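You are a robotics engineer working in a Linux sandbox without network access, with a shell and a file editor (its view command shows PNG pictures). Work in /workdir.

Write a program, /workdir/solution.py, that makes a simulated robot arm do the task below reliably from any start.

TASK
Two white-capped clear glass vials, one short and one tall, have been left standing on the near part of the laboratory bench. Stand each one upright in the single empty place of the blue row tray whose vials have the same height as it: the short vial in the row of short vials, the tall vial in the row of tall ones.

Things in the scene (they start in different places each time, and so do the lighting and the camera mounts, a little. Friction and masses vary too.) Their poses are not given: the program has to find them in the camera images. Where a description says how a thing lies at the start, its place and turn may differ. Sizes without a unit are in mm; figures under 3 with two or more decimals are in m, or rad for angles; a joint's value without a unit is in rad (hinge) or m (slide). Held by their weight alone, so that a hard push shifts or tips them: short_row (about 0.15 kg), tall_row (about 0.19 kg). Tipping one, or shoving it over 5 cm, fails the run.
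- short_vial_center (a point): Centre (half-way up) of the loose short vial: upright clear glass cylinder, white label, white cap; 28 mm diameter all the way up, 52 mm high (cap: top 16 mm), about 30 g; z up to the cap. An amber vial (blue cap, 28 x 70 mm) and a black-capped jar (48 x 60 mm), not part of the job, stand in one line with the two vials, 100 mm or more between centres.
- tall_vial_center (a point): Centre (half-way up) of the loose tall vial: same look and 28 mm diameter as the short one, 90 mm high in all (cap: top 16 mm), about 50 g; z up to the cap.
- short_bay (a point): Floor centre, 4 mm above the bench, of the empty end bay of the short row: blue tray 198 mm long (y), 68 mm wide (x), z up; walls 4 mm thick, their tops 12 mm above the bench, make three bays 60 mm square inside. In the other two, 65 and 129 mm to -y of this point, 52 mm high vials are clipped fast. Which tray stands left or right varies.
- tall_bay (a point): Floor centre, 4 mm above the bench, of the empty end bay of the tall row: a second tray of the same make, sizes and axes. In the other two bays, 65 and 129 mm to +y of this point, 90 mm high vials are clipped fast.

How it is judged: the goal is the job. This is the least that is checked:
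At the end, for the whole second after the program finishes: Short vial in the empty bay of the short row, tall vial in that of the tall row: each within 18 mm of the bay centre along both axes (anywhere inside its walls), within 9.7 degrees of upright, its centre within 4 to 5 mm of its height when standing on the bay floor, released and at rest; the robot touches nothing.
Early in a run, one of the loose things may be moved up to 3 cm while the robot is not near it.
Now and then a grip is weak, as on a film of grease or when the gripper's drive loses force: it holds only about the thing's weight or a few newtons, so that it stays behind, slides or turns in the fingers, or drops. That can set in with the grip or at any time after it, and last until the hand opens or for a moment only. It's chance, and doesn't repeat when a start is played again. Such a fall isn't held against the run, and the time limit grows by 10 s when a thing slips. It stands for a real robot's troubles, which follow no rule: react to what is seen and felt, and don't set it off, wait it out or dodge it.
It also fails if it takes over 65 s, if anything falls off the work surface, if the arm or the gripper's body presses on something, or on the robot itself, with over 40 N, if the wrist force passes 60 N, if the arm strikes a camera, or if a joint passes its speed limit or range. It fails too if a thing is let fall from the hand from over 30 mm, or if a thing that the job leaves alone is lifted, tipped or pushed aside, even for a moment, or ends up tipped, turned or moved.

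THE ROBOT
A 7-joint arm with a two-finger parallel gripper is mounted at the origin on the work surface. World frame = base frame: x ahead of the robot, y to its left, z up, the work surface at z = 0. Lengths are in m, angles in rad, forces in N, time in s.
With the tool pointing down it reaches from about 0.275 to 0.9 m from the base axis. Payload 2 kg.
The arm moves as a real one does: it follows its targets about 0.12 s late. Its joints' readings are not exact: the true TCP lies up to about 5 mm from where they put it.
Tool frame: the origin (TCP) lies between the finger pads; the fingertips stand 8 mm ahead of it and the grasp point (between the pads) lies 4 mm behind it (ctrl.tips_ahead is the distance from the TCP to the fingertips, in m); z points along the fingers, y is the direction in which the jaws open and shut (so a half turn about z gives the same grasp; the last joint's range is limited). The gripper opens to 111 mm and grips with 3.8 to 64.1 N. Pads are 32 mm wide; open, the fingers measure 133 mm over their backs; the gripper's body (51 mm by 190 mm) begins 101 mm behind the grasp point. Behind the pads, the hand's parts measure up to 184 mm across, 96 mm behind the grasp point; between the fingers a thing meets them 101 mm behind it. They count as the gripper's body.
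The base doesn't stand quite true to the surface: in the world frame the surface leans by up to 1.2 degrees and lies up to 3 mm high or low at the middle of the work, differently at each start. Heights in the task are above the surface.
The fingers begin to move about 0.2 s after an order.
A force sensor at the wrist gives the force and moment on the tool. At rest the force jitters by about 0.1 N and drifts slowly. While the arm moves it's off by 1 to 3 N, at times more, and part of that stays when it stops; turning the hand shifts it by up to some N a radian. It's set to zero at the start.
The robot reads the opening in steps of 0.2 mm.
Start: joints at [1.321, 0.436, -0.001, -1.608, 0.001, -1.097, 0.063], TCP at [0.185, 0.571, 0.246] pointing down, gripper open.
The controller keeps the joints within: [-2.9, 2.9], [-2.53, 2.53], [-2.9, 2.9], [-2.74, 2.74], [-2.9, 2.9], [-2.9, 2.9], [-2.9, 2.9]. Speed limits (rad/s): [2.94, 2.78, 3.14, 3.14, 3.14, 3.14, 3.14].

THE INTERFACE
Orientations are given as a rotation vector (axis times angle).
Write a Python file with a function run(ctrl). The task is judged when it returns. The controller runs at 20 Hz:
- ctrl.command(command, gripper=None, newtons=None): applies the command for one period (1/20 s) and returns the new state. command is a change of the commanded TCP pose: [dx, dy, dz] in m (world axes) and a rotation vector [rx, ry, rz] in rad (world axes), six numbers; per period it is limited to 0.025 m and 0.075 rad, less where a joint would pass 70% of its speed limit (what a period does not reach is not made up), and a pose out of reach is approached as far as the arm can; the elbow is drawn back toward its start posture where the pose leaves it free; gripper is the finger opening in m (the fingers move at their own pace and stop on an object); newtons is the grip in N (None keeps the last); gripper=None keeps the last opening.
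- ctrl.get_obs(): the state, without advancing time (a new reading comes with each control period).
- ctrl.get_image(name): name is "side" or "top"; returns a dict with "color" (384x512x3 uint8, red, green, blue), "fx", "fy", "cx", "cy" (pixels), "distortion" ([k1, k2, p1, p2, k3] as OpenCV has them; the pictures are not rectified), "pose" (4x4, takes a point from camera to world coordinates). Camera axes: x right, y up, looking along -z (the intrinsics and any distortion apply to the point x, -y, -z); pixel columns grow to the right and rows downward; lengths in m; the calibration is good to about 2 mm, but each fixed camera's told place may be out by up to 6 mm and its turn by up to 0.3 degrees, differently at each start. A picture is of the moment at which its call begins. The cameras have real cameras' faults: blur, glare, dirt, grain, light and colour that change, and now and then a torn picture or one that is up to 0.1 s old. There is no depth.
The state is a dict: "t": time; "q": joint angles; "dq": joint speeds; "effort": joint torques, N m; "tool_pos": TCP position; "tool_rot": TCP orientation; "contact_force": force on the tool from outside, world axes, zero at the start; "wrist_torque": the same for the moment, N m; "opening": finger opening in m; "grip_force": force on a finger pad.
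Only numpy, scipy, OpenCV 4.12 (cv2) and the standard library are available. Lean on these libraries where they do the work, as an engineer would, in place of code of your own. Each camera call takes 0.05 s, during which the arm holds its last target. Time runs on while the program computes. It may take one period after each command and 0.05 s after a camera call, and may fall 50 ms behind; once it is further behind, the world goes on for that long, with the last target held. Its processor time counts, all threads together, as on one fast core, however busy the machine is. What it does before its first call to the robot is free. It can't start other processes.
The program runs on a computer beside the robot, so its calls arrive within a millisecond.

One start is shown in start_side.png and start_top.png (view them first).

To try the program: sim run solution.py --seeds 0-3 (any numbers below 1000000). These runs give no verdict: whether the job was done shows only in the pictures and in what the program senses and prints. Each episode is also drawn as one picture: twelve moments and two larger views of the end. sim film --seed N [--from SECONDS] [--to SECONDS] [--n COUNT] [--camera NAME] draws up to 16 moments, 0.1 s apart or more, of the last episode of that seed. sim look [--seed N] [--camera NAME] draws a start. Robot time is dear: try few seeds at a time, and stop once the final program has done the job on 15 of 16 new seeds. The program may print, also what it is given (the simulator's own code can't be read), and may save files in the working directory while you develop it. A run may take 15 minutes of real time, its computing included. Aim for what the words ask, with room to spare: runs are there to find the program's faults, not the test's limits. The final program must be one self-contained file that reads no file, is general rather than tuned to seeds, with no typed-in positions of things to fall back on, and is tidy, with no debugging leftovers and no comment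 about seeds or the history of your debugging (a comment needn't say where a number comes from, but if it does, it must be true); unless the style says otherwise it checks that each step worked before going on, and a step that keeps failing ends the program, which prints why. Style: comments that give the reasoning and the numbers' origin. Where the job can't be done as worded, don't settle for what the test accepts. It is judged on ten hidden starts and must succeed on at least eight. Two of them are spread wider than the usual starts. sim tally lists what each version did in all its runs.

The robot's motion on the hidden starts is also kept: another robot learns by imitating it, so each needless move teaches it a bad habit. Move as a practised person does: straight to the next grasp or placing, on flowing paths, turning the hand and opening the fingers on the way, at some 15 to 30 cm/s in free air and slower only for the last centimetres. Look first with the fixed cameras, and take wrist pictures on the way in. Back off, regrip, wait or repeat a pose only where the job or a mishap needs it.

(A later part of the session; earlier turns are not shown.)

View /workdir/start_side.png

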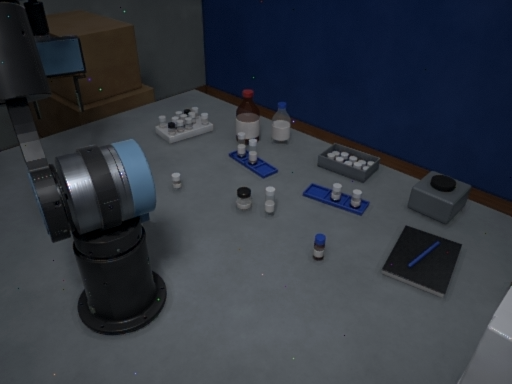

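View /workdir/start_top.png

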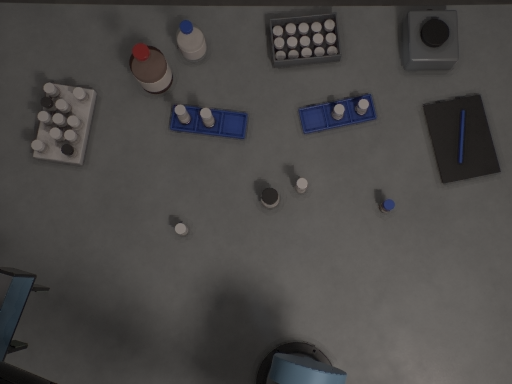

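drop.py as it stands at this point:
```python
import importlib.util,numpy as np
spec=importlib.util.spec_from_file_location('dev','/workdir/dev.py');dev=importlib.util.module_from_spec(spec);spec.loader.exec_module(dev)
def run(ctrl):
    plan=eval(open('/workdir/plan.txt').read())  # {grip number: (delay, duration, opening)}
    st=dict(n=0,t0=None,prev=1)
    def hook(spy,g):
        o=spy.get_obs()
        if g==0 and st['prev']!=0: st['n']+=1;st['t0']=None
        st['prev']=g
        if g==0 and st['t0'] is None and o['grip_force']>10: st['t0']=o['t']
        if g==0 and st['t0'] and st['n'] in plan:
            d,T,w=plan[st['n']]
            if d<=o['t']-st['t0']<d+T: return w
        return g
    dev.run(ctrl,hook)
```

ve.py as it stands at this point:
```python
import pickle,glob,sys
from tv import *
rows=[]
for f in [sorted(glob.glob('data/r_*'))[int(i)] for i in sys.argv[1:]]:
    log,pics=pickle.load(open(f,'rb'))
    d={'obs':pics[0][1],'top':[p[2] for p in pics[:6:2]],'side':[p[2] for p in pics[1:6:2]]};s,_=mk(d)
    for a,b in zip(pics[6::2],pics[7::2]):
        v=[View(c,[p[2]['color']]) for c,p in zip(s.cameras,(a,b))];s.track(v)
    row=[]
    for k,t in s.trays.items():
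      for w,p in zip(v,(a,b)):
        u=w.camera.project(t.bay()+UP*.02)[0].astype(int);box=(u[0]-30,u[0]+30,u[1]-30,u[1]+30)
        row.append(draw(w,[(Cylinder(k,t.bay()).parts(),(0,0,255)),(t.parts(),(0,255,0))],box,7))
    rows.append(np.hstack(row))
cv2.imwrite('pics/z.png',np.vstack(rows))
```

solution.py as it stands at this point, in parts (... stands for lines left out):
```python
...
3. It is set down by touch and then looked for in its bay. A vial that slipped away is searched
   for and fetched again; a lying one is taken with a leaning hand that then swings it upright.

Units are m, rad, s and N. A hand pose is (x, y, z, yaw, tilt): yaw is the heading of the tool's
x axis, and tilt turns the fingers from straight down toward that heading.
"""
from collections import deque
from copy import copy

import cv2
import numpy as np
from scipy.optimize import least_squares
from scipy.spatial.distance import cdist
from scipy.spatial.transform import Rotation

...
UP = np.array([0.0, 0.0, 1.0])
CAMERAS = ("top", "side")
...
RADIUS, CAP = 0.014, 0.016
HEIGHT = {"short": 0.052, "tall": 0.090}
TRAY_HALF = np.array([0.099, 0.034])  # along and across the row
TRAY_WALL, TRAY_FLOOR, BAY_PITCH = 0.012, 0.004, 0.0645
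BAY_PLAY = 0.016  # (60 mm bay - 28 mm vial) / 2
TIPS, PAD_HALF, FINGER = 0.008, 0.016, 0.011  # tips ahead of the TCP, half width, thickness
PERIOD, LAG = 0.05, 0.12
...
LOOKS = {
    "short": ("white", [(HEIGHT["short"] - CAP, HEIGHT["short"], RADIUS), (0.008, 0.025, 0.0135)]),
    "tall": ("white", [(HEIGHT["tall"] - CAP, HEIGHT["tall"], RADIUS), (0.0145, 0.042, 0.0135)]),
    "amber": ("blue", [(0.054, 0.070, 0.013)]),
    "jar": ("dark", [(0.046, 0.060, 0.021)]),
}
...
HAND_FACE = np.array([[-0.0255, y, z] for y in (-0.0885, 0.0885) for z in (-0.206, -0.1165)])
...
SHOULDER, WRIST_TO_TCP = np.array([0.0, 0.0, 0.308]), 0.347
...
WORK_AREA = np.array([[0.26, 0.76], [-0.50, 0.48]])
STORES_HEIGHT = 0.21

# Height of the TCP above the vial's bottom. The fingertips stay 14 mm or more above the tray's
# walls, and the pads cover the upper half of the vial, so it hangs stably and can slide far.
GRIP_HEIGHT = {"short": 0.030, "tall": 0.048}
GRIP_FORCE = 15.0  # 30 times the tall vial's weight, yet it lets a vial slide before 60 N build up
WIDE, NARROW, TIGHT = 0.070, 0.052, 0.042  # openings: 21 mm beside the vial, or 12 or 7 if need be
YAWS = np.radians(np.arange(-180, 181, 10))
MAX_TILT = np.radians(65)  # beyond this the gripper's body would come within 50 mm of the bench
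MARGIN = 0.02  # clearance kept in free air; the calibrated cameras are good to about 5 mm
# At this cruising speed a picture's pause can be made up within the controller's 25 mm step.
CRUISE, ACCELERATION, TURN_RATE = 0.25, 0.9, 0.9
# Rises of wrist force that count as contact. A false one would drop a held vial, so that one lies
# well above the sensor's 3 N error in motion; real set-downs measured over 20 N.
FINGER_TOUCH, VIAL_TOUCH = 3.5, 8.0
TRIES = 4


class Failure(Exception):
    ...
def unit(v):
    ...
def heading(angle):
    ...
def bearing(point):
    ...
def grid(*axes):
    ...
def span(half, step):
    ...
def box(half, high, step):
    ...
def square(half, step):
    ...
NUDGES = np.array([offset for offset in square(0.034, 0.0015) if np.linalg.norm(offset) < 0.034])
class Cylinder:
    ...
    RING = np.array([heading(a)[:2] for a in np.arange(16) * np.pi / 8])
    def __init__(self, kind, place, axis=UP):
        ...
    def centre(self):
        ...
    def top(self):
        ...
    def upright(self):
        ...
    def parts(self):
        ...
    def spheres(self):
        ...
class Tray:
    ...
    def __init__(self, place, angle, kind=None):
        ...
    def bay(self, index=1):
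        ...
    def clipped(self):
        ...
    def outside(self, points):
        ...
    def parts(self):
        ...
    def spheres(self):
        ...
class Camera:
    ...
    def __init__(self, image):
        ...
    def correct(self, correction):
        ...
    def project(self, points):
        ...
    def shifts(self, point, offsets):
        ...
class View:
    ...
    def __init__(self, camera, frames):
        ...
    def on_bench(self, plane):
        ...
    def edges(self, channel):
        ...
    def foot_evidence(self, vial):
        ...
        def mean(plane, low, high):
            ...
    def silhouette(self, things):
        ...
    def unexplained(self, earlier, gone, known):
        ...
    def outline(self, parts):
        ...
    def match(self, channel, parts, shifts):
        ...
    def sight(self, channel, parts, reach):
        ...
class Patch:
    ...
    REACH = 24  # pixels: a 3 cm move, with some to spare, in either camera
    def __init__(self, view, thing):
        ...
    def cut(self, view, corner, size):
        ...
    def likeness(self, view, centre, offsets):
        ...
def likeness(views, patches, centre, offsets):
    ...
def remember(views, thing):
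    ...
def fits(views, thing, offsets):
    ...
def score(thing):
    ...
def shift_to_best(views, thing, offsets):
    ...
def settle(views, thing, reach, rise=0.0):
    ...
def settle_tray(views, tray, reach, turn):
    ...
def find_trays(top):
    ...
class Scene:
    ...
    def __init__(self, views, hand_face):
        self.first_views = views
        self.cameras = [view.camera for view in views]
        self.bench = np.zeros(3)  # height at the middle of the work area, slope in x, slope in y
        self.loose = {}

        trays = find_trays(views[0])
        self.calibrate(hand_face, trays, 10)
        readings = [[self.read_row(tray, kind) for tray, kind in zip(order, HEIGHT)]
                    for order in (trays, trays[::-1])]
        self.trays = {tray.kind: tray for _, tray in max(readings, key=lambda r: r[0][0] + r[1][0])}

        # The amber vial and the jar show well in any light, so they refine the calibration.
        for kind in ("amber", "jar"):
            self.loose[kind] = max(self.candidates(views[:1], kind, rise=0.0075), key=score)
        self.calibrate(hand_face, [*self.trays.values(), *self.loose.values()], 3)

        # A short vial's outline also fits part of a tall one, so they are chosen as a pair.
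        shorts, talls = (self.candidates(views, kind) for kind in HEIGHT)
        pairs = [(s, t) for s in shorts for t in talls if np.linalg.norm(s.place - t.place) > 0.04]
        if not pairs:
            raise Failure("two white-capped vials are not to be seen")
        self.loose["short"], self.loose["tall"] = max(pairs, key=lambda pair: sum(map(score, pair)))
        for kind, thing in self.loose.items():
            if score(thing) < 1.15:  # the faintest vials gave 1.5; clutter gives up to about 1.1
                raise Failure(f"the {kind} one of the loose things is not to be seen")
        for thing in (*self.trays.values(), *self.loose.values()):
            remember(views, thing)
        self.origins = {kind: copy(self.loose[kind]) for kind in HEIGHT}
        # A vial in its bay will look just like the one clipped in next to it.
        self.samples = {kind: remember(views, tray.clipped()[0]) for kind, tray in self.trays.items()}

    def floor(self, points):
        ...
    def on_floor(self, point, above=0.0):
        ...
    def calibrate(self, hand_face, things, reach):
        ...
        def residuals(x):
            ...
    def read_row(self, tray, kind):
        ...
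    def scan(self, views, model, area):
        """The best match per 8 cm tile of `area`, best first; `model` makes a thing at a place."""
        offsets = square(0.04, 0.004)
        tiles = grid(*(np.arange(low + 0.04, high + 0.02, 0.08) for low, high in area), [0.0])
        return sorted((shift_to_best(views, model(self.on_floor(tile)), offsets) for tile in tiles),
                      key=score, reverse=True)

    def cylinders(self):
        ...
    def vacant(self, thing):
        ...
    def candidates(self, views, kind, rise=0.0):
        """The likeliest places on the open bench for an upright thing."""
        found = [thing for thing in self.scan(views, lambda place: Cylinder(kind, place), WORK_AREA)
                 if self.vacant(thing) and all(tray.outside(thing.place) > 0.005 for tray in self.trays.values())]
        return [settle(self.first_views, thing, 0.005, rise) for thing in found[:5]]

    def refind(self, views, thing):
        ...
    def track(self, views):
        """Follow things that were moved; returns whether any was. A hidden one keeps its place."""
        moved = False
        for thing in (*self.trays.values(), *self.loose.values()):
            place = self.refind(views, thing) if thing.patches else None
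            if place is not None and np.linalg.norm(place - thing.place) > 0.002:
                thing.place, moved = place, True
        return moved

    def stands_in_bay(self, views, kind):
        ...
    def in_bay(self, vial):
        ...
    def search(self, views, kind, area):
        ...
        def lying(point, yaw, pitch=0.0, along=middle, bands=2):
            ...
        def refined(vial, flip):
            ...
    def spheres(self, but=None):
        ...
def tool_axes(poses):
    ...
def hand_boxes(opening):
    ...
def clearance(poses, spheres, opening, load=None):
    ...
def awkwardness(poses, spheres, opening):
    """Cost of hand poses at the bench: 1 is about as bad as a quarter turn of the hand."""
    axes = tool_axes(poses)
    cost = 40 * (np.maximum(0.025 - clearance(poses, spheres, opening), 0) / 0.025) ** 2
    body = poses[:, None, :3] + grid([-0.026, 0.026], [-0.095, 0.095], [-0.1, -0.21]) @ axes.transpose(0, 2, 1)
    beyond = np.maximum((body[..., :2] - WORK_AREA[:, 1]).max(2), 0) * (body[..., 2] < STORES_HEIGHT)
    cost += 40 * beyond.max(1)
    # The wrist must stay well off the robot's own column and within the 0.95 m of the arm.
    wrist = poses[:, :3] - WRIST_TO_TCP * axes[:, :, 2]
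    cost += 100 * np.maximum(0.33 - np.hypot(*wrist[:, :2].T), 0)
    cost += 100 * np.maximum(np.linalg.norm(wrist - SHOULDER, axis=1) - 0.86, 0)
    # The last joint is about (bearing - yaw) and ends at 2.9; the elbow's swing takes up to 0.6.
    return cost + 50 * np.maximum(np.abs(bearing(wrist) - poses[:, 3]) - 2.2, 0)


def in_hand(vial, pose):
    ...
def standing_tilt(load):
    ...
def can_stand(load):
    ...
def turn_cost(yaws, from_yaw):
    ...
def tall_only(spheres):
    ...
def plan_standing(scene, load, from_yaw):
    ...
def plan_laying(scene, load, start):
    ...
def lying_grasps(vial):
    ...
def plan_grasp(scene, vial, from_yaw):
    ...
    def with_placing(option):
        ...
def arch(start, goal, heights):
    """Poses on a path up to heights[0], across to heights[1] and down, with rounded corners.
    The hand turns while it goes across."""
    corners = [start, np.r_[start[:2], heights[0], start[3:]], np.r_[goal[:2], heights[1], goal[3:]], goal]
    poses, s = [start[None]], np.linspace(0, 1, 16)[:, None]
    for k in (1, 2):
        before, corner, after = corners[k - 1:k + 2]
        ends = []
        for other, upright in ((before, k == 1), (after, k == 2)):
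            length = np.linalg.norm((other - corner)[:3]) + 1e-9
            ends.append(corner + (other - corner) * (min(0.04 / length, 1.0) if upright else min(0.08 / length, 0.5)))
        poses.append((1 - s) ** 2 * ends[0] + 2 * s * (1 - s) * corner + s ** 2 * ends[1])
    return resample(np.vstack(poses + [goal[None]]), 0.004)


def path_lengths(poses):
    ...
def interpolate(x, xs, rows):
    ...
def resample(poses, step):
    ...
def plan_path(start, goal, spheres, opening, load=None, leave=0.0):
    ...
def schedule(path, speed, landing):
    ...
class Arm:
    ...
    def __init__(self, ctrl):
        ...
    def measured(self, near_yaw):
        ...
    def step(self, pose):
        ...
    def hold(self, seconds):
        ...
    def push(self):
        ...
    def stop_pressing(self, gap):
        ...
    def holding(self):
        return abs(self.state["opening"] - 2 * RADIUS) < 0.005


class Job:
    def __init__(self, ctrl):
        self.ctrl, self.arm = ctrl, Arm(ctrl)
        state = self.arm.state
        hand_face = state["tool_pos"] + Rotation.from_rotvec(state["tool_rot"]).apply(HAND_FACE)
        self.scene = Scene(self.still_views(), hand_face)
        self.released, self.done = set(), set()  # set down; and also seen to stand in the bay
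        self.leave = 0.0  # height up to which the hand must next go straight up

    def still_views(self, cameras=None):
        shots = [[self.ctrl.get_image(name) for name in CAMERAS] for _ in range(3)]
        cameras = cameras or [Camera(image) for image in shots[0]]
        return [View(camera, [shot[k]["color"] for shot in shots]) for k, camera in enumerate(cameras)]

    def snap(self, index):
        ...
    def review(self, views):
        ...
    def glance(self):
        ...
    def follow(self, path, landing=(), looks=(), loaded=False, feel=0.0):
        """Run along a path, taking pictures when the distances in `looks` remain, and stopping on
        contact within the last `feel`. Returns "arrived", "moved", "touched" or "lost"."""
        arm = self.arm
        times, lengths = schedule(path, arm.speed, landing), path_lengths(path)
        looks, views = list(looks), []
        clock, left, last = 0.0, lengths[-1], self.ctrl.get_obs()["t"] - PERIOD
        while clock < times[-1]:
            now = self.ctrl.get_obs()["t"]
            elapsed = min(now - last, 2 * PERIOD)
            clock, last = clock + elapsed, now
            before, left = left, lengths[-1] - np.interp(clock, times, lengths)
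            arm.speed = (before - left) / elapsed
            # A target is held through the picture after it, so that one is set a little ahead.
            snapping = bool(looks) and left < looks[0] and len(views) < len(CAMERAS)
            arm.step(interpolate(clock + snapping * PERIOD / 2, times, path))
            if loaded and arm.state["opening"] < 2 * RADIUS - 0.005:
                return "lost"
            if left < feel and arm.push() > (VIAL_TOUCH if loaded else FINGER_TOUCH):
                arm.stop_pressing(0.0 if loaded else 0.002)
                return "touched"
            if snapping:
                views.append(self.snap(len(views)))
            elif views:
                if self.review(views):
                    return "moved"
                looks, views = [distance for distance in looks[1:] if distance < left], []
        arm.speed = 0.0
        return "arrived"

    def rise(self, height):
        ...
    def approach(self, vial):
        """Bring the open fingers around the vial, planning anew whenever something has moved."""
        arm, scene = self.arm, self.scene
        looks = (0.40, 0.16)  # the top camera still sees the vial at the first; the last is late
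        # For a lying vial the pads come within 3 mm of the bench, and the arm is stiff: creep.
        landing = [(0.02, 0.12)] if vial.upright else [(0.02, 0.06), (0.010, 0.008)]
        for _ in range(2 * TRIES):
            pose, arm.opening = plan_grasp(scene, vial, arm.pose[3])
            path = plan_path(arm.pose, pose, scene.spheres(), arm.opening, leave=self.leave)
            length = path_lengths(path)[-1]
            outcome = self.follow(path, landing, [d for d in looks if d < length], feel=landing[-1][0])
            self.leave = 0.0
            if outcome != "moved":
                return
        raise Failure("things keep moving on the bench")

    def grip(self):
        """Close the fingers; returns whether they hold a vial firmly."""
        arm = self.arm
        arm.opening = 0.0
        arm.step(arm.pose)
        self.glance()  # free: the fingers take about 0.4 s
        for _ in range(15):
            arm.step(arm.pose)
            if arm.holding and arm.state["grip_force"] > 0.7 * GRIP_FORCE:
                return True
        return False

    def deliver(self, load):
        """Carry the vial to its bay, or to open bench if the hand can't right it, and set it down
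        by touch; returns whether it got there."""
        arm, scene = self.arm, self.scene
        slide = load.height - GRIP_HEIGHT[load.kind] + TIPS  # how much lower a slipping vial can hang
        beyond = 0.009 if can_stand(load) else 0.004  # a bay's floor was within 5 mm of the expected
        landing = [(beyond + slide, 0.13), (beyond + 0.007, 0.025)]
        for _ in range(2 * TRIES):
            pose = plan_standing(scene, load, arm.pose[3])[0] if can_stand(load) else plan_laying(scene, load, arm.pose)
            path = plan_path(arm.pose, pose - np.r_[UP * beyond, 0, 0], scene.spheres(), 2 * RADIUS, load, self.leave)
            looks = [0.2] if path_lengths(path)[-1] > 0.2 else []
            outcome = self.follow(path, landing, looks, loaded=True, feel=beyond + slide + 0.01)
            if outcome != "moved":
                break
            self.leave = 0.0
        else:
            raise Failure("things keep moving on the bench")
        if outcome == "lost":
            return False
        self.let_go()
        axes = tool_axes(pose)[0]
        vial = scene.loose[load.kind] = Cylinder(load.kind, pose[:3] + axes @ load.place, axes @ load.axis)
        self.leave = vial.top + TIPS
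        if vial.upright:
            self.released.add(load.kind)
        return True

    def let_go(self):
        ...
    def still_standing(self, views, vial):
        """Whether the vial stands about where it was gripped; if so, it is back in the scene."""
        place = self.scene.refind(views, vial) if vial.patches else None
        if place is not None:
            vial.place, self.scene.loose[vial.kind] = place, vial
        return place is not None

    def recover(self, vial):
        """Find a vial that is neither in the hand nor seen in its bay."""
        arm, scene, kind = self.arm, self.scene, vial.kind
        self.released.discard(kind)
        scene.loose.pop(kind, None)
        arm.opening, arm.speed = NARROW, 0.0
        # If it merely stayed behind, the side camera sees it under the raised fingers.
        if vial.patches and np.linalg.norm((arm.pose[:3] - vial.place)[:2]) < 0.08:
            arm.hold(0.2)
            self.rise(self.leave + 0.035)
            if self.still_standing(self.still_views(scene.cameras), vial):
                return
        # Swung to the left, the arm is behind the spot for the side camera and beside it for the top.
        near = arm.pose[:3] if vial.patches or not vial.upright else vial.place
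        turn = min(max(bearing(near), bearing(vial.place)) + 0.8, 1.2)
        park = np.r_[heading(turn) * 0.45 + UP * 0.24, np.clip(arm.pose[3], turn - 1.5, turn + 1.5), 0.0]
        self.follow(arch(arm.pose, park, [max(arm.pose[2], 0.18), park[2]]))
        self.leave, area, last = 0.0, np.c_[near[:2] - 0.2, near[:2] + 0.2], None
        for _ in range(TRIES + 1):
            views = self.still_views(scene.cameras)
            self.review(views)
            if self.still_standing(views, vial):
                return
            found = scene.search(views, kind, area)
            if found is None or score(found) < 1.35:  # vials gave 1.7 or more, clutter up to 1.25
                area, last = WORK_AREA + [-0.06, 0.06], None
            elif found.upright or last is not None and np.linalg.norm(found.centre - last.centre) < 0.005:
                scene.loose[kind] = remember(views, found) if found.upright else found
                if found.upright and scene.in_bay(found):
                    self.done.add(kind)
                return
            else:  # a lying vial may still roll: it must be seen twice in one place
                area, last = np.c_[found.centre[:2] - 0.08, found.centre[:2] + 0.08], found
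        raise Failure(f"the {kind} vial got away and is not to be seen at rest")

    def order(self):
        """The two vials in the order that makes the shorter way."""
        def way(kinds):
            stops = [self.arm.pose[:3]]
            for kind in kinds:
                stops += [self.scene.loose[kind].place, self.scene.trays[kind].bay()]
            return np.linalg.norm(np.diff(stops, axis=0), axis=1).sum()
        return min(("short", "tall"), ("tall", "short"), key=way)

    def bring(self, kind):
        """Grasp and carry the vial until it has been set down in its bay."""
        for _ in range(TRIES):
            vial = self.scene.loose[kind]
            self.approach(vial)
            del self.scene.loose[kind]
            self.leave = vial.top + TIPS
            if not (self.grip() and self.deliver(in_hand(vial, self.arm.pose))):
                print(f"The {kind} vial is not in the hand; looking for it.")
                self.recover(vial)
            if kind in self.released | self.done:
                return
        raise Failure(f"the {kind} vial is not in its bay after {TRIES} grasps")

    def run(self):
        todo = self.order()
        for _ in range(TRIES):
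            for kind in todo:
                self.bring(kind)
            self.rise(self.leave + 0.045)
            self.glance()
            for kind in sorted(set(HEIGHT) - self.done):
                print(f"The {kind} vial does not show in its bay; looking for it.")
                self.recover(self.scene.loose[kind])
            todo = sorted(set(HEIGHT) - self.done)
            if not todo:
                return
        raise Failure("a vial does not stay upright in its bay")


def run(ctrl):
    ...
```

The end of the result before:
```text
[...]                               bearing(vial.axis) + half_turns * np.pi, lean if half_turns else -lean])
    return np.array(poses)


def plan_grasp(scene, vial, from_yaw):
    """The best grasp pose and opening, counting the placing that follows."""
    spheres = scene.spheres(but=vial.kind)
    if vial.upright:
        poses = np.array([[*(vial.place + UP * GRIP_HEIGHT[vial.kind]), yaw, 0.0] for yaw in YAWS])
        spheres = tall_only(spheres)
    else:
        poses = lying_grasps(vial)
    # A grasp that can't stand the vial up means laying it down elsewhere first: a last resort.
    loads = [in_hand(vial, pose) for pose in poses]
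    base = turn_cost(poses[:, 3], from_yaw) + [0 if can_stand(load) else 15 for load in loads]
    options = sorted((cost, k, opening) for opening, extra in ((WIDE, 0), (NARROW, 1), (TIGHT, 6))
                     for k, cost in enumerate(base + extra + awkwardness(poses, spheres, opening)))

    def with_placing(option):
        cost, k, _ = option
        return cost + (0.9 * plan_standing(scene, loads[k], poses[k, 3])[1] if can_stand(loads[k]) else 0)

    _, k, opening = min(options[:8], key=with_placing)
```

```bash
cd /workdir; python3 - <<'E'
s=open('solution.py').read()
def rep(a,b):
    global s
    assert s.count(a)==1,a
    s=s.replace(a,b)
def cut(a,b,new):
    global s
    i=s.index(a);j=s.index(b,i);s=s[:i]+new+s[j:]
cut("# Rises of wrist force","TRIES",'''# The rise of wrist force that counts as contact. A false one would drop a held vial, so it lies
# well above the sensor's 3 N error in motion; real set-downs measured 15 to 35 N.
TOUCH = 8.0
''')
rep("(VIAL_TOUCH if loaded else FINGER_TOUCH)","TOUCH")
rep("(0.010, 0.008)]","(0.010, 0.015)]")
rep("tiles = grid(*(np.arange(low + 0.04, high + 0.02, 0.08) for low, high in area), [0.0])",
    "tiles = grid(*(np.linspace(low + 0.04, high - 0.04, int((high - low) / 0.08 + 0.9)) for low, high in area), [0.0])")
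rep("cost += 100 * np.maximum(0.33 - np.hypot","cost += 200 * np.maximum(INNER_REACH - np.hypot")
rep("MAX_TILT =","INNER_REACH = 0.33  # the arm's nearest reach of 0.275 m, with room to spare\nMAX_TILT =")
rep('''    return resample(np.vstack(poses + [goal[None]]), 0.004)
''','''    path = resample(np.vstack(poses + [goal[None]]), 0.004)
    radius = np.hypot(*path[:, :2].T)  # a chord that passes too near the base is bowed outward
    path[:, :2] *= np.maximum(min(INNER_REACH, radius[0], radius[-1]) / radius, 1)[:, None]
    return path
''')
rep('''        self.scene = Scene(self.still_views(), hand_face)
''','''        self.scene = self.survey(hand_face)
''')
rep('''    def still_views(self''','''    def survey(self, hand_face):
        """A flash of glare or a thing in motion can spoil one set of pictures, but not all."""
        for _ in range(TRIES - 1):
            with suppress(Failure):
                return Scene(self.still_views(), hand_face)
        return Scene(self.still_views(), hand_face)

    def still_views(self''')
rep("from copy import copy\n","from contextlib import suppress\nfrom copy import copy\n")
rep('''        return [settle(self.first_views, thing, 0.005, rise) for thing in found[:5]]
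''','''        found = [settle(self.first_views, thing, 0.005, rise) for thing in found[:5]]
        return [thing for thing in found if score(thing) > 1.15]  # the faintest real ones gave 1.5
''')
cut('''            self.loose[kind] = max(self.candidates(views[:1]''',"        self.calibrate(hand_face, [*",'''            found = self.candidates(views[:1], kind, rise=0.0075)
            if not found:
                raise Failure(f"the {kind} container, which must be kept clear of, is not to be seen")
            self.loose[kind] = max(found, key=score)
''')
cut('''        for kind, thing in self.loose.items():
            if score(thing) < 1.15''',"        for thing in (*self.trays","")
cut("    def grip(self)","    def deliver(",'''    def grip(self):
        """Close the fingers; returns whether they hold a vial firmly. A limp grip is made anew."""
        arm = self.arm
        for _ in range(TRIES):
            arm.opening = 0.0
            arm.step(arm.pose)
            self.glance()  # costs nothing: the fingers take 0.2 s to start
            on_vial = 0
            for _ in range(20):
                arm.step(arm.pose)
                on_vial += arm.holding
                if arm.holding and arm.state["grip_force"] > GRIP_FORCE / 3:
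                    return True
                if on_vial > 3 or arm.empty:
                    break
            if not arm.holding:
                return False
            self.let_go()
        return False

''')
rep('''        return abs(self.state["opening"] - 2 * RADIUS) < 0.005
''','''        return abs(self.state["opening"] - 2 * RADIUS) < 0.005

    @property
    def empty(self):
        """Whether the fingers have closed past a vial's width."""
        return self.state["opening"] <= 2 * RADIUS - 0.005
''')
rep('if loaded and arm.state["opening"] < 2 * RADIUS - 0.005:','if loaded and arm.empty:')
cut("    def recover(self","    def order(self",'''    def withdraw(self, near):
        """Swing the arm to the left of a point: behind it for the side camera, beside it for the top."""
        pose = self.arm.pose
        turn = min(bearing(near) + 0.8, 1.2)
        park = np.r_[heading(turn) * 0.45 + UP * 0.24, np.clip(pose[3], turn - 1.5, turn + 1.5), 0.0]
        self.follow(arch(pose, park, [max(pose[2], 0.18), park[2]]))
        self.leave = 0.0

    def recover(self, vial, near):
        """Find a vial that went astray near a point."""
        arm, scene, kind = self.arm, self.scene, vial.kind
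        self.released.discard(kind)
        scene.loose.pop(kind, None)
        arm.opening, arm.speed = NARROW, 0.0
        # If it merely stayed behind, the side camera sees it under the raised fingers.
        if vial.patches and np.linalg.norm((near - vial.place)[:2]) < 0.08:
            arm.hold(0.2)
            self.rise(self.leave + 0.035)
            if self.still_standing(self.still_views(scene.cameras), vial):
                return
        self.withdraw(near)
        area, last = np.c_[near[:2] - 0.2, near[:2] + 0.2], None
        for _ in range(TRIES + 1):
            views = self.still_views(scene.cameras)
            self.review(views)
            if self.still_standing(views, vial):
                return
            found = scene.search(views, kind, area)
            if found is None or score(found) < 1.35:  # vials gave 1.45 or more, clutter up to 1.3
                if scene.stands_in_bay(views, kind):
                    self.done.add(kind)
                    return
                area, last = WORK_AREA + [-0.06, 0.06], None
            elif found.upright:
                scene.loose[kind] = remember(views, found)
                if scene.in_bay(found):
                    self.done.add(kind)
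                return
            elif last is not None and np.linalg.norm(found.centre - last.centre) < 0.01:
                scene.loose[kind] = found
                return
            else:  # a lying vial may still roll: it must be seen twice in one place
                area, last = np.c_[found.centre[:2] - 0.08, found.centre[:2] + 0.08], found
        raise Failure(f"the {kind} vial got away and is not to be seen at rest")

''')
rep("self.recover(vial)\n","self.recover(vial, self.arm.pose[:3])\n")
rep("self.recover(self.scene.loose[kind])","self.recover(self.scene.loose[kind], self.scene.trays[kind].bay())")
open('solution.py','w').write(s)
E
python3 tv.py | cut -c1-170; echo '{1:(0.0,0.3,0.030),3:(0.8,0.1,0.036)}' > plan.txt; sim run drop.py --seeds 9-12 | grep -v 'stands_in_bay.*False'
```

```text
0 t [0.82 0.04 0.04 0.02 0.  ] False [np.False_, np.False_] hand [0.88 0.91] short [496. -24.  -1.] [1.25 0.89] tall [ 536. -333.   -0.] [1.17 0.98] 70.0 0.07
1 t [0.78 0.02 0.03 0.02 0.01] False [np.False_, np.False_] hand [0.67 0.87] short [ 525. -216.   -2.] [1.2  0.76] tall [424.  85.   0.] [1.15 0.74] 70.0 0.07
2 t [0.81 0.03 0.04 0.02 0.01] False [np.False_, np.False_] hand [0.6  0.83] short [508.  -2.   1.] [1.22 0.67] tall [507. 225.   1.] [1.1  0.59] 80.0 0.07
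3 t [0.85 0.02 0.03 0.01 0.01] False [np.False_, np.False_] hand [0.78 0.74] short [ 545. -319.   -1.] [1.15 0.59] tall [394. 168.  -2.] [1.13 0.7 ] 70.0 0.07
4 t [0.76 0.02 0.04 0.02 0.01] False [np.False_, np.False_] hand [0.85 0.88] short [445. 247.   2.] [1.17 0.36] tall [412. 163.   1.] [1.18 0.52] 70.0 0.07
5 t [0.81 0.03 0.04 0.01 0.  ] False [np.False_, np.False_] hand [0.97 1.05] short [491. 194.  -0.] [1.26 1.11] tall [470. 103.  -1.] [1.23 1.21] 70.0 0.07
6 t [0.81 0.02 0.03 0.02 0.01] False [np.False_, np.False_] hand [0.74 0.95] short [ 423. -173.    1.] [1.22 0.97] tall [465. -79.   1.] [1.24 1.1 ] 70.0 0.07
7 t [0.73 0.02 0.04 0.02 0.  ] False [np.False_, np.False_] hand [0.78 0.82] short [517.  16.  -0.] [1.16 0.48] tall [ 358. -242.   -2.] [1.12 0.47] 70.0 0.07
8 t [0.84 0.03 0.04 0.02 0.  ] False [np.False_, np.False_] hand [0.92 0.99] short [ 523. -312.    2.] [1.12 0.88] tall [403. 243.  -2.] [0.94 0.68] 70.0 0.07
9 t [0.83 0.03 0.04 0.02 0.  ] False [np.False_, np.False_] hand [0.68 0.96] short [ 414. -357.   -0.] [0.97 1.04] tall [445.  -5.  -1.] [1.14 1.16] 70.0 0.07
10 t [0.88 0.02 0.03 0.01 0.  ] False [np.False_, np.False_] hand [0.91 0.87] short [ 542. -170.    1.] [0.87 1.12] tall [540. 291.  -3.] [0.99 1.21] 70.0 0.07
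11 t [0.63 0.02 0.03 0.01 0.  ] False [np.False_, np.False_] hand [0.81 0.98] short [546. 127.   1.] [1.25 0.78] tall [427. -53.   0.] [1.18 0.92] 70.0 0.07
12 t [0.62 0.02 0.03 0.01 0.  ] False [np.False_, np.False_] hand [0.8  0.77] short [ 397. -356.    3.] [0.89 0.92] tall [ 469. -103.    1.] [1.09 1.06] 70.0 0.07
13 t [0.64 0.02 0.03 0.01 0.01] False [np.False_, np.False_] hand [0.69 0.88] short [ 531. -241.   -1.] [1.19 0.72] tall [ 567. -169.   -1.] [1.2  0.72] 70.0 0.07
14 t [0.61 0.02 0.04 0.01 0.01] False [np.False_, np.False_] hand [0.7  0.91] short [ 575. -161.    2.] [1.07 0.72] tall [503.  58.  -1.] [1.14 0.81] 70.0 0.07
15 t [0.8  0.02 0.04 0.02 0.  ] False [np.False_, np.False_] hand [0.92 0.92] short [ 411. -143.   -3.] [1.2  0.85] tall [435. 123.  -1.] [1.23 0.92] 100.0 0.07
seed 9: ran (23.06 s, 0.61 s of it while the program computed)
  peaks (forces smoothed over 0.04 s; joint_speed as a share of its limit): {'wrist_N': 28.82, 'joint_speed': 0.25}
  printed:
    0.67 __init__ amber [436. -89.] [1.29 0.98] jar [439.  91.] [1.29 1.34] short [ 523. -312.] [1.12 0.88] tall [403. 243.] [0.94 0.68]
    2.27 track {'amber': array([436., -89.]), 'jar': array([439.,  91.]), 'short': array([ 523., -312.]), 'tall': array([403., 243.])}{'short': array([523.,   4.]), 'tall': array([701.,  37.])}
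    2.27 follow moved pose [377. 281. 134.] [70. -0.] end-dz 88.2 zmax 0.246
    2.97 follow arrived pose [403. 243.  46.] [70.  0.] end-dz 0.0 zmax 0.134
    3.97 follow lost pose [429. 221. 141.] [70.  0.] end-dz 99.2 zmax 0.199
    The tall vial is not in the hand; looking for it.
    5.22 follow arrived pose [403. 243.  46.] [70.  0.] end-dz 0.0 zmax 0.141
    9.12 follow touched pose [714. -26.  48.] [70.  0.] end-dz 6.6 zmax 0.199
    9.92 stands_in_bay tall True [0.1  0.86] off [-4.  0.  0.]
    11.52 follow arrived pose [ 523. -312.   32.] [70.  0.] end-dz 0.0 zmax 0.123
    13.12 follow lost pose [ 519. -115.  137.] [101.   0.] end-dz 112.1 zmax 0.151
    The short vial is not in the hand; looking for it.
    15.12 follow arrived pose [376. 247. 240.] [101.   0.] end-dz 0.0 zmax 0.240
    15.66 search [ 518. -148.   -0.] [0. 0. 1.] [1.05 0.97]
    17.96 follow arrived pose [ 518. -148.   30.] [110.   0.] end-dz 0.0 zmax 0.240
    20.81 follow touched pose [514.  68.  33.] [130.   0.] end-dz 8.0 zmax 0.148
    21.66 follow arrived pose [514.  68. 109.] [130.   0.] end-dz 0.0 zmax 0.109
    21.76 stands_in_bay short True [0.41 0.88] off [ 1. -1.  0.]
    Both vials are seen standing in their bays.
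    /workdir/data/r_1799216344052035873.pkl
seed 10: ran (29.23 s, 0.88 s of it while the program computed)
  peaks (forces smoothed over 0.04 s; joint_speed as a share of its limit): {'wrist_N': 24.46, 'joint_speed': 0.56}
  printed:
    0.75 __init__ amber [446. 217.] [1.29 1.14] jar [ 455. -267.] [1.4 1.2] short [546. 127.] [1.25 0.78] tall [427. -53.] [1.18 0.92]
    3.65 follow arrived pose [546. 127.  31.] [70.  0.] end-dz 0.0 zmax 0.246
    4.50 track {'amber': array([446., 217.]), 'jar': array([ 455., -267.]), 'tall': array([427., -53.])}{'short': array([655., 105.]), 'tall': array([ 517., -156.])}
    4.50 follow moved pose [574. 136.  91.] [68.  0.] end-dz 65.1 zmax 0.098
    4.75 follow lost pose [629. 155.  97.] [63.  0.] end-dz 70.8 zmax 0.097
    The short vial is not in the hand; looking for it.
    7.20 follow arrived pose [227. 389. 240.] [63.  0.] end-dz 0.0 zmax 0.240
    9.80 follow arrived pose [538. 125.  31.] [60.  0.] end-dz 0.0 zmax 0.240
    11.90 follow touched pose [666. 168.  34.] [60.  0.] end-dz 8.3 zmax 0.099
    13.55 stands_in_bay short True [0.91 0.88] off [-3.  5.  0.]
    14.20 follow arrived pose [427. -53.  48.] [60.  0.] end-dz 0.0 zmax 0.114
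    15.80 follow lost pose [ 499. -173.  217.] [67.  0.] end-dz 174.5 zmax 0.218
    The tall vial is not in the hand; looking for it.
    17.65 follow arrived pose [402. 202. 240.] [67.  0.] end-dz 0.0 zmax 0.240
    18.18 search [ 386. -176.   13.] [-0.4  -0.92  0.  ] [0.98 0.64]
    18.68 search [ 386. -176.   13.] [-0.4  -0.92  0.  ] [0.98 0.66]
    21.88 follow arrived pose [ 365. -224.   19.] [67. 38.] end-dz 0.0 zmax 0.240
    26.88 follow arrived pose [ 532. -223.   46.] [-40. -52.] end-dz 0.0 zmax 0.166
    27.83 follow arrived pose [ 532. -223.  146.] [-40. -52.] end-dz 0.0 zmax 0.146
    27.93 stands_in_bay tall True [0.3  0.93] off [1. 9. 0.]
    Both vials are seen standing in their bays.
    /workdir/data/r_1799216349295026745.pkl
seed 11: ran (25.32 s, 0.82 s of it while the program computed)
  peaks (forces smoothed over 0.04 s; joint_speed as a share of its limit): {'wrist_N': 27.54, 'joint_speed': 0.7}
  printed:
    0.72 __init__ amber [413. 115.] [1.29 1.05] jar [ 456. -225.] [1.3  1.29] short [ 542. -170.] [0.87 1.12] tall [540. 291.] [0.99 1.21]
    2.58 track {'amber': array([413., 115.]), 'jar': array([ 456., -225.]), 'short': array([ 548., -191.]), 'tall': array([540., 291.])}{'short': array([482.,  63.]), 'tall': array([ 683., -195.])}
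    2.58 follow moved pose [508. 316. 132.] [70. -0.] end-dz 86.9 zmax 0.246
    3.27 follow arrived pose [540. 291.  45.] [70.  0.] end-dz 0.0 zmax 0.132
    4.28 follow lost pose [548. 255. 139.] [69.  0.] end-dz 94.4 zmax 0.218
    The tall vial is not in the hand; looking for it.
    5.58 follow arrived pose [532. 289.  45.] [60.  0.] end-dz 0.0 zmax 0.139
    10.12 follow touched pose [ 671. -258.   52.] [50.  0.] end-dz 7.0 zmax 0.217
    11.28 stands_in_bay tall True [0.17 0.95] off [3. 6. 0.]
    11.93 follow arrived pose [ 548. -191.   31.] [50.  0.] end-dz 0.0 zmax 0.139
    13.53 follow lost pose [516.   8. 129.] [50. -0.] end-dz 105.7 zmax 0.135
    The short vial is not in the hand; looking for it.
    15.53 follow arrived pose [308. 328. 240.] [50.  0.] end-dz 0.0 zmax 0.240
    16.03 search [574.  27.  13.] [-0.63 -0.77  0.  ] [0.86 1.08]
    16.52 search [574.  27.  13.] [-0.63 -0.78  0.  ] [0.74 1.07]
    19.68 follow arrived pose [552.   0.  19.] [51. 38.] end-dz 0.0 zmax 0.240
    23.07 follow arrived pose [501. 131.  27.] [ 50. -52.] end-dz 0.0 zmax 0.098
    23.93 follow arrived pose [501. 131. 107.] [ 50. -52.] end-dz 0.0 zmax 0.107
    24.02 stands_in_bay short True [0.96 0.88] off [-4. -1.  0.]
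    Both vials are seen standing in their bays.
    /workdir/data/r_1799216346365901439.pkl
seed 12: ran (27.0 s, 0.8 s of it while the program computed)
  peaks (forces smoothed over 0.04 s; joint_speed as a share of its limit): {'wrist_N': 25.57, 'joint_speed': 0.7}
  printed:
    0.70 __init__ amber [475.  72.] [1.28 1.19] jar [379. 120.] [1.36 1.28] short [ 397. -356.] [0.89 0.92] tall [ 469. -103.] [1.09 1.06]
    3.55 track {'amber': array([475.,  72.]), 'jar': array([379., 120.]), 'short': array([ 397., -356.]), 'tall': array([ 469., -103.])}{'short': array([ 685., -122.]), 'tall': array([489., 273.])}
    3.55 follow moved pose [328. -53. 140.] [71. -0.] end-dz 106.4 zmax 0.246
    5.20 follow arrived pose [ 397. -356.   33.] [70.  0.] end-dz 0.0 zmax 0.140
    6.20 follow lost pose [ 442. -311.  104.] [67.  0.] end-dz 76.0 zmax 0.127
    The short vial is not in the hand; looking for it.
    7.50 follow arrived pose [ 394. -354.   33.] [60.  0.] end-dz 0.0 zmax 0.104
    10.85 follow touched pose [695. -58.  37.] [50.  0.] end-dz 9.6 zmax 0.127
    12.20 stands_in_bay short True [0.23 0.67] off [-4. -2.  0.]
    12.90 follow arrived pose [ 469. -103.   49.] [50.  0.] end-dz 0.0 zmax 0.126
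    14.55 follow lost pose [473.  36. 195.] [50. -0.] end-dz 155.7 zmax 0.198
    The tall vial is not in the hand; looking for it.
    16.30 follow arrived pose [288. 346. 240.] [50.  0.] end-dz 0.0 zmax 0.240
    16.82 search [522.  12.  14.] [0.96 0.27 0.  ] [0.91 0.68]
    17.30 search [522.  12.  14.] [0.96 0.27 0.  ] [0.91 0.68]
    20.50 follow arrived pose [572.  26.  20.] [ 16. -38.] end-dz 0.0 zmax 0.240
    24.70 follow touched pose [474. 204.  50.] [60. 52.] end-dz 6.9 zmax 0.176
    25.60 follow arrived pose [474. 204. 144.] [60. 52.] end-dz 0.0 zmax 0.144
    25.70 stands_in_bay tall True [0.83 0.71] off [8. 6. 0.]
    Both vials are seen standing in their bays.
    /workdir/data/r_1799216343805297278.pkl
seed 9 drawn, picture: /workdir/pics/film_37_9.png
seed 10 drawn, picture: /workdir/pics/film_37_10.png
seed 11 drawn, picture: /workdir/pics/film_37_11.png
seed 12 drawn, picture: /workdir/pics/film_37_12.png
4 run
```

View /workdir/pics/film_37_10.png

```bash
cd /workdir; cat > dv.py <<'E'
import pickle,glob,sys,numpy as np
np.set_printoptions(precision=2,suppress=True,linewidth=200)
for f in sorted(glob.glob('data/r_*'))[-int(sys.argv[1]):]:
    log,pics=pickle.load(open(f,'rb'));t=np.array([o['t'] for *_,o in log]);P=np.array([o['tool_pos'] for *_,o in log]);Q=np.array([o['q'] for *_,o in log])
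    C=pics[0][1]['tool_pos']+np.cumsum([c[:3] for c,*_ in log],0);e=P-np.stack([np.interp(t-.11,t,c) for c in C.T],1)
    print(f[-8:],'lost steps',e[-1]*1000,'qmin',Q.min(0),'qmax',Q.max(0))
E
python3 dv.py 4; python3 ve.py -1 -2 -3 -4
```

View /workdir/pics/z.png

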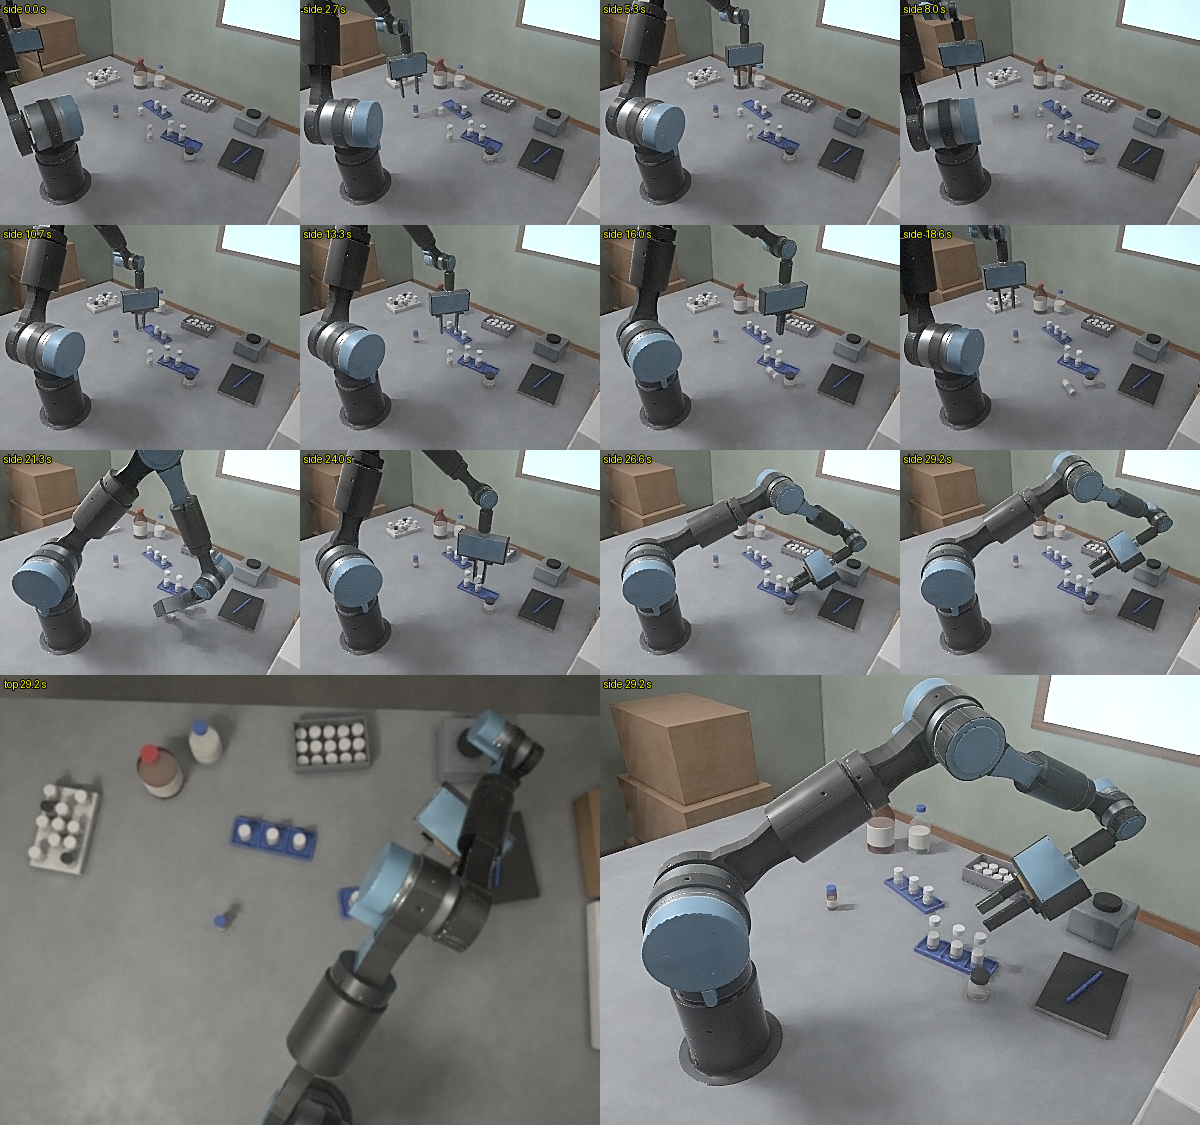

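```text
7278.pkl lost steps [  9.53 -17.77  19.99] qmin [-0.57  0.13 -0.38 -2.37 -0.1  -1.64 -2.89] qmax [ 1.32  1.05  0.49 -1.23  1.85 -0.4   0.11]
5873.pkl lost steps [2.03 0.3  2.37] qmin [-0.47  0.16 -0.13 -2.09 -0.05 -1.11 -2.15] qmax [ 1.32  0.82  0.16 -1.35  0.11 -0.51  0.06]
1439.pkl lost steps [-2.59  6.17  4.41] qmin [-0.6   0.16 -0.41 -2.24 -0.19 -1.67 -2.45] qmax [ 1.32  1.14  0.31 -1.27  1.27 -0.41  0.06]
6745.pkl lost steps [1.56 6.12 5.14] qmin [-0.98  0.14 -0.35 -2.22 -0.01 -2.01 -2.66] qmax [ 1.32  1.19  0.16 -0.92  0.73 -0.46  0.32]
```

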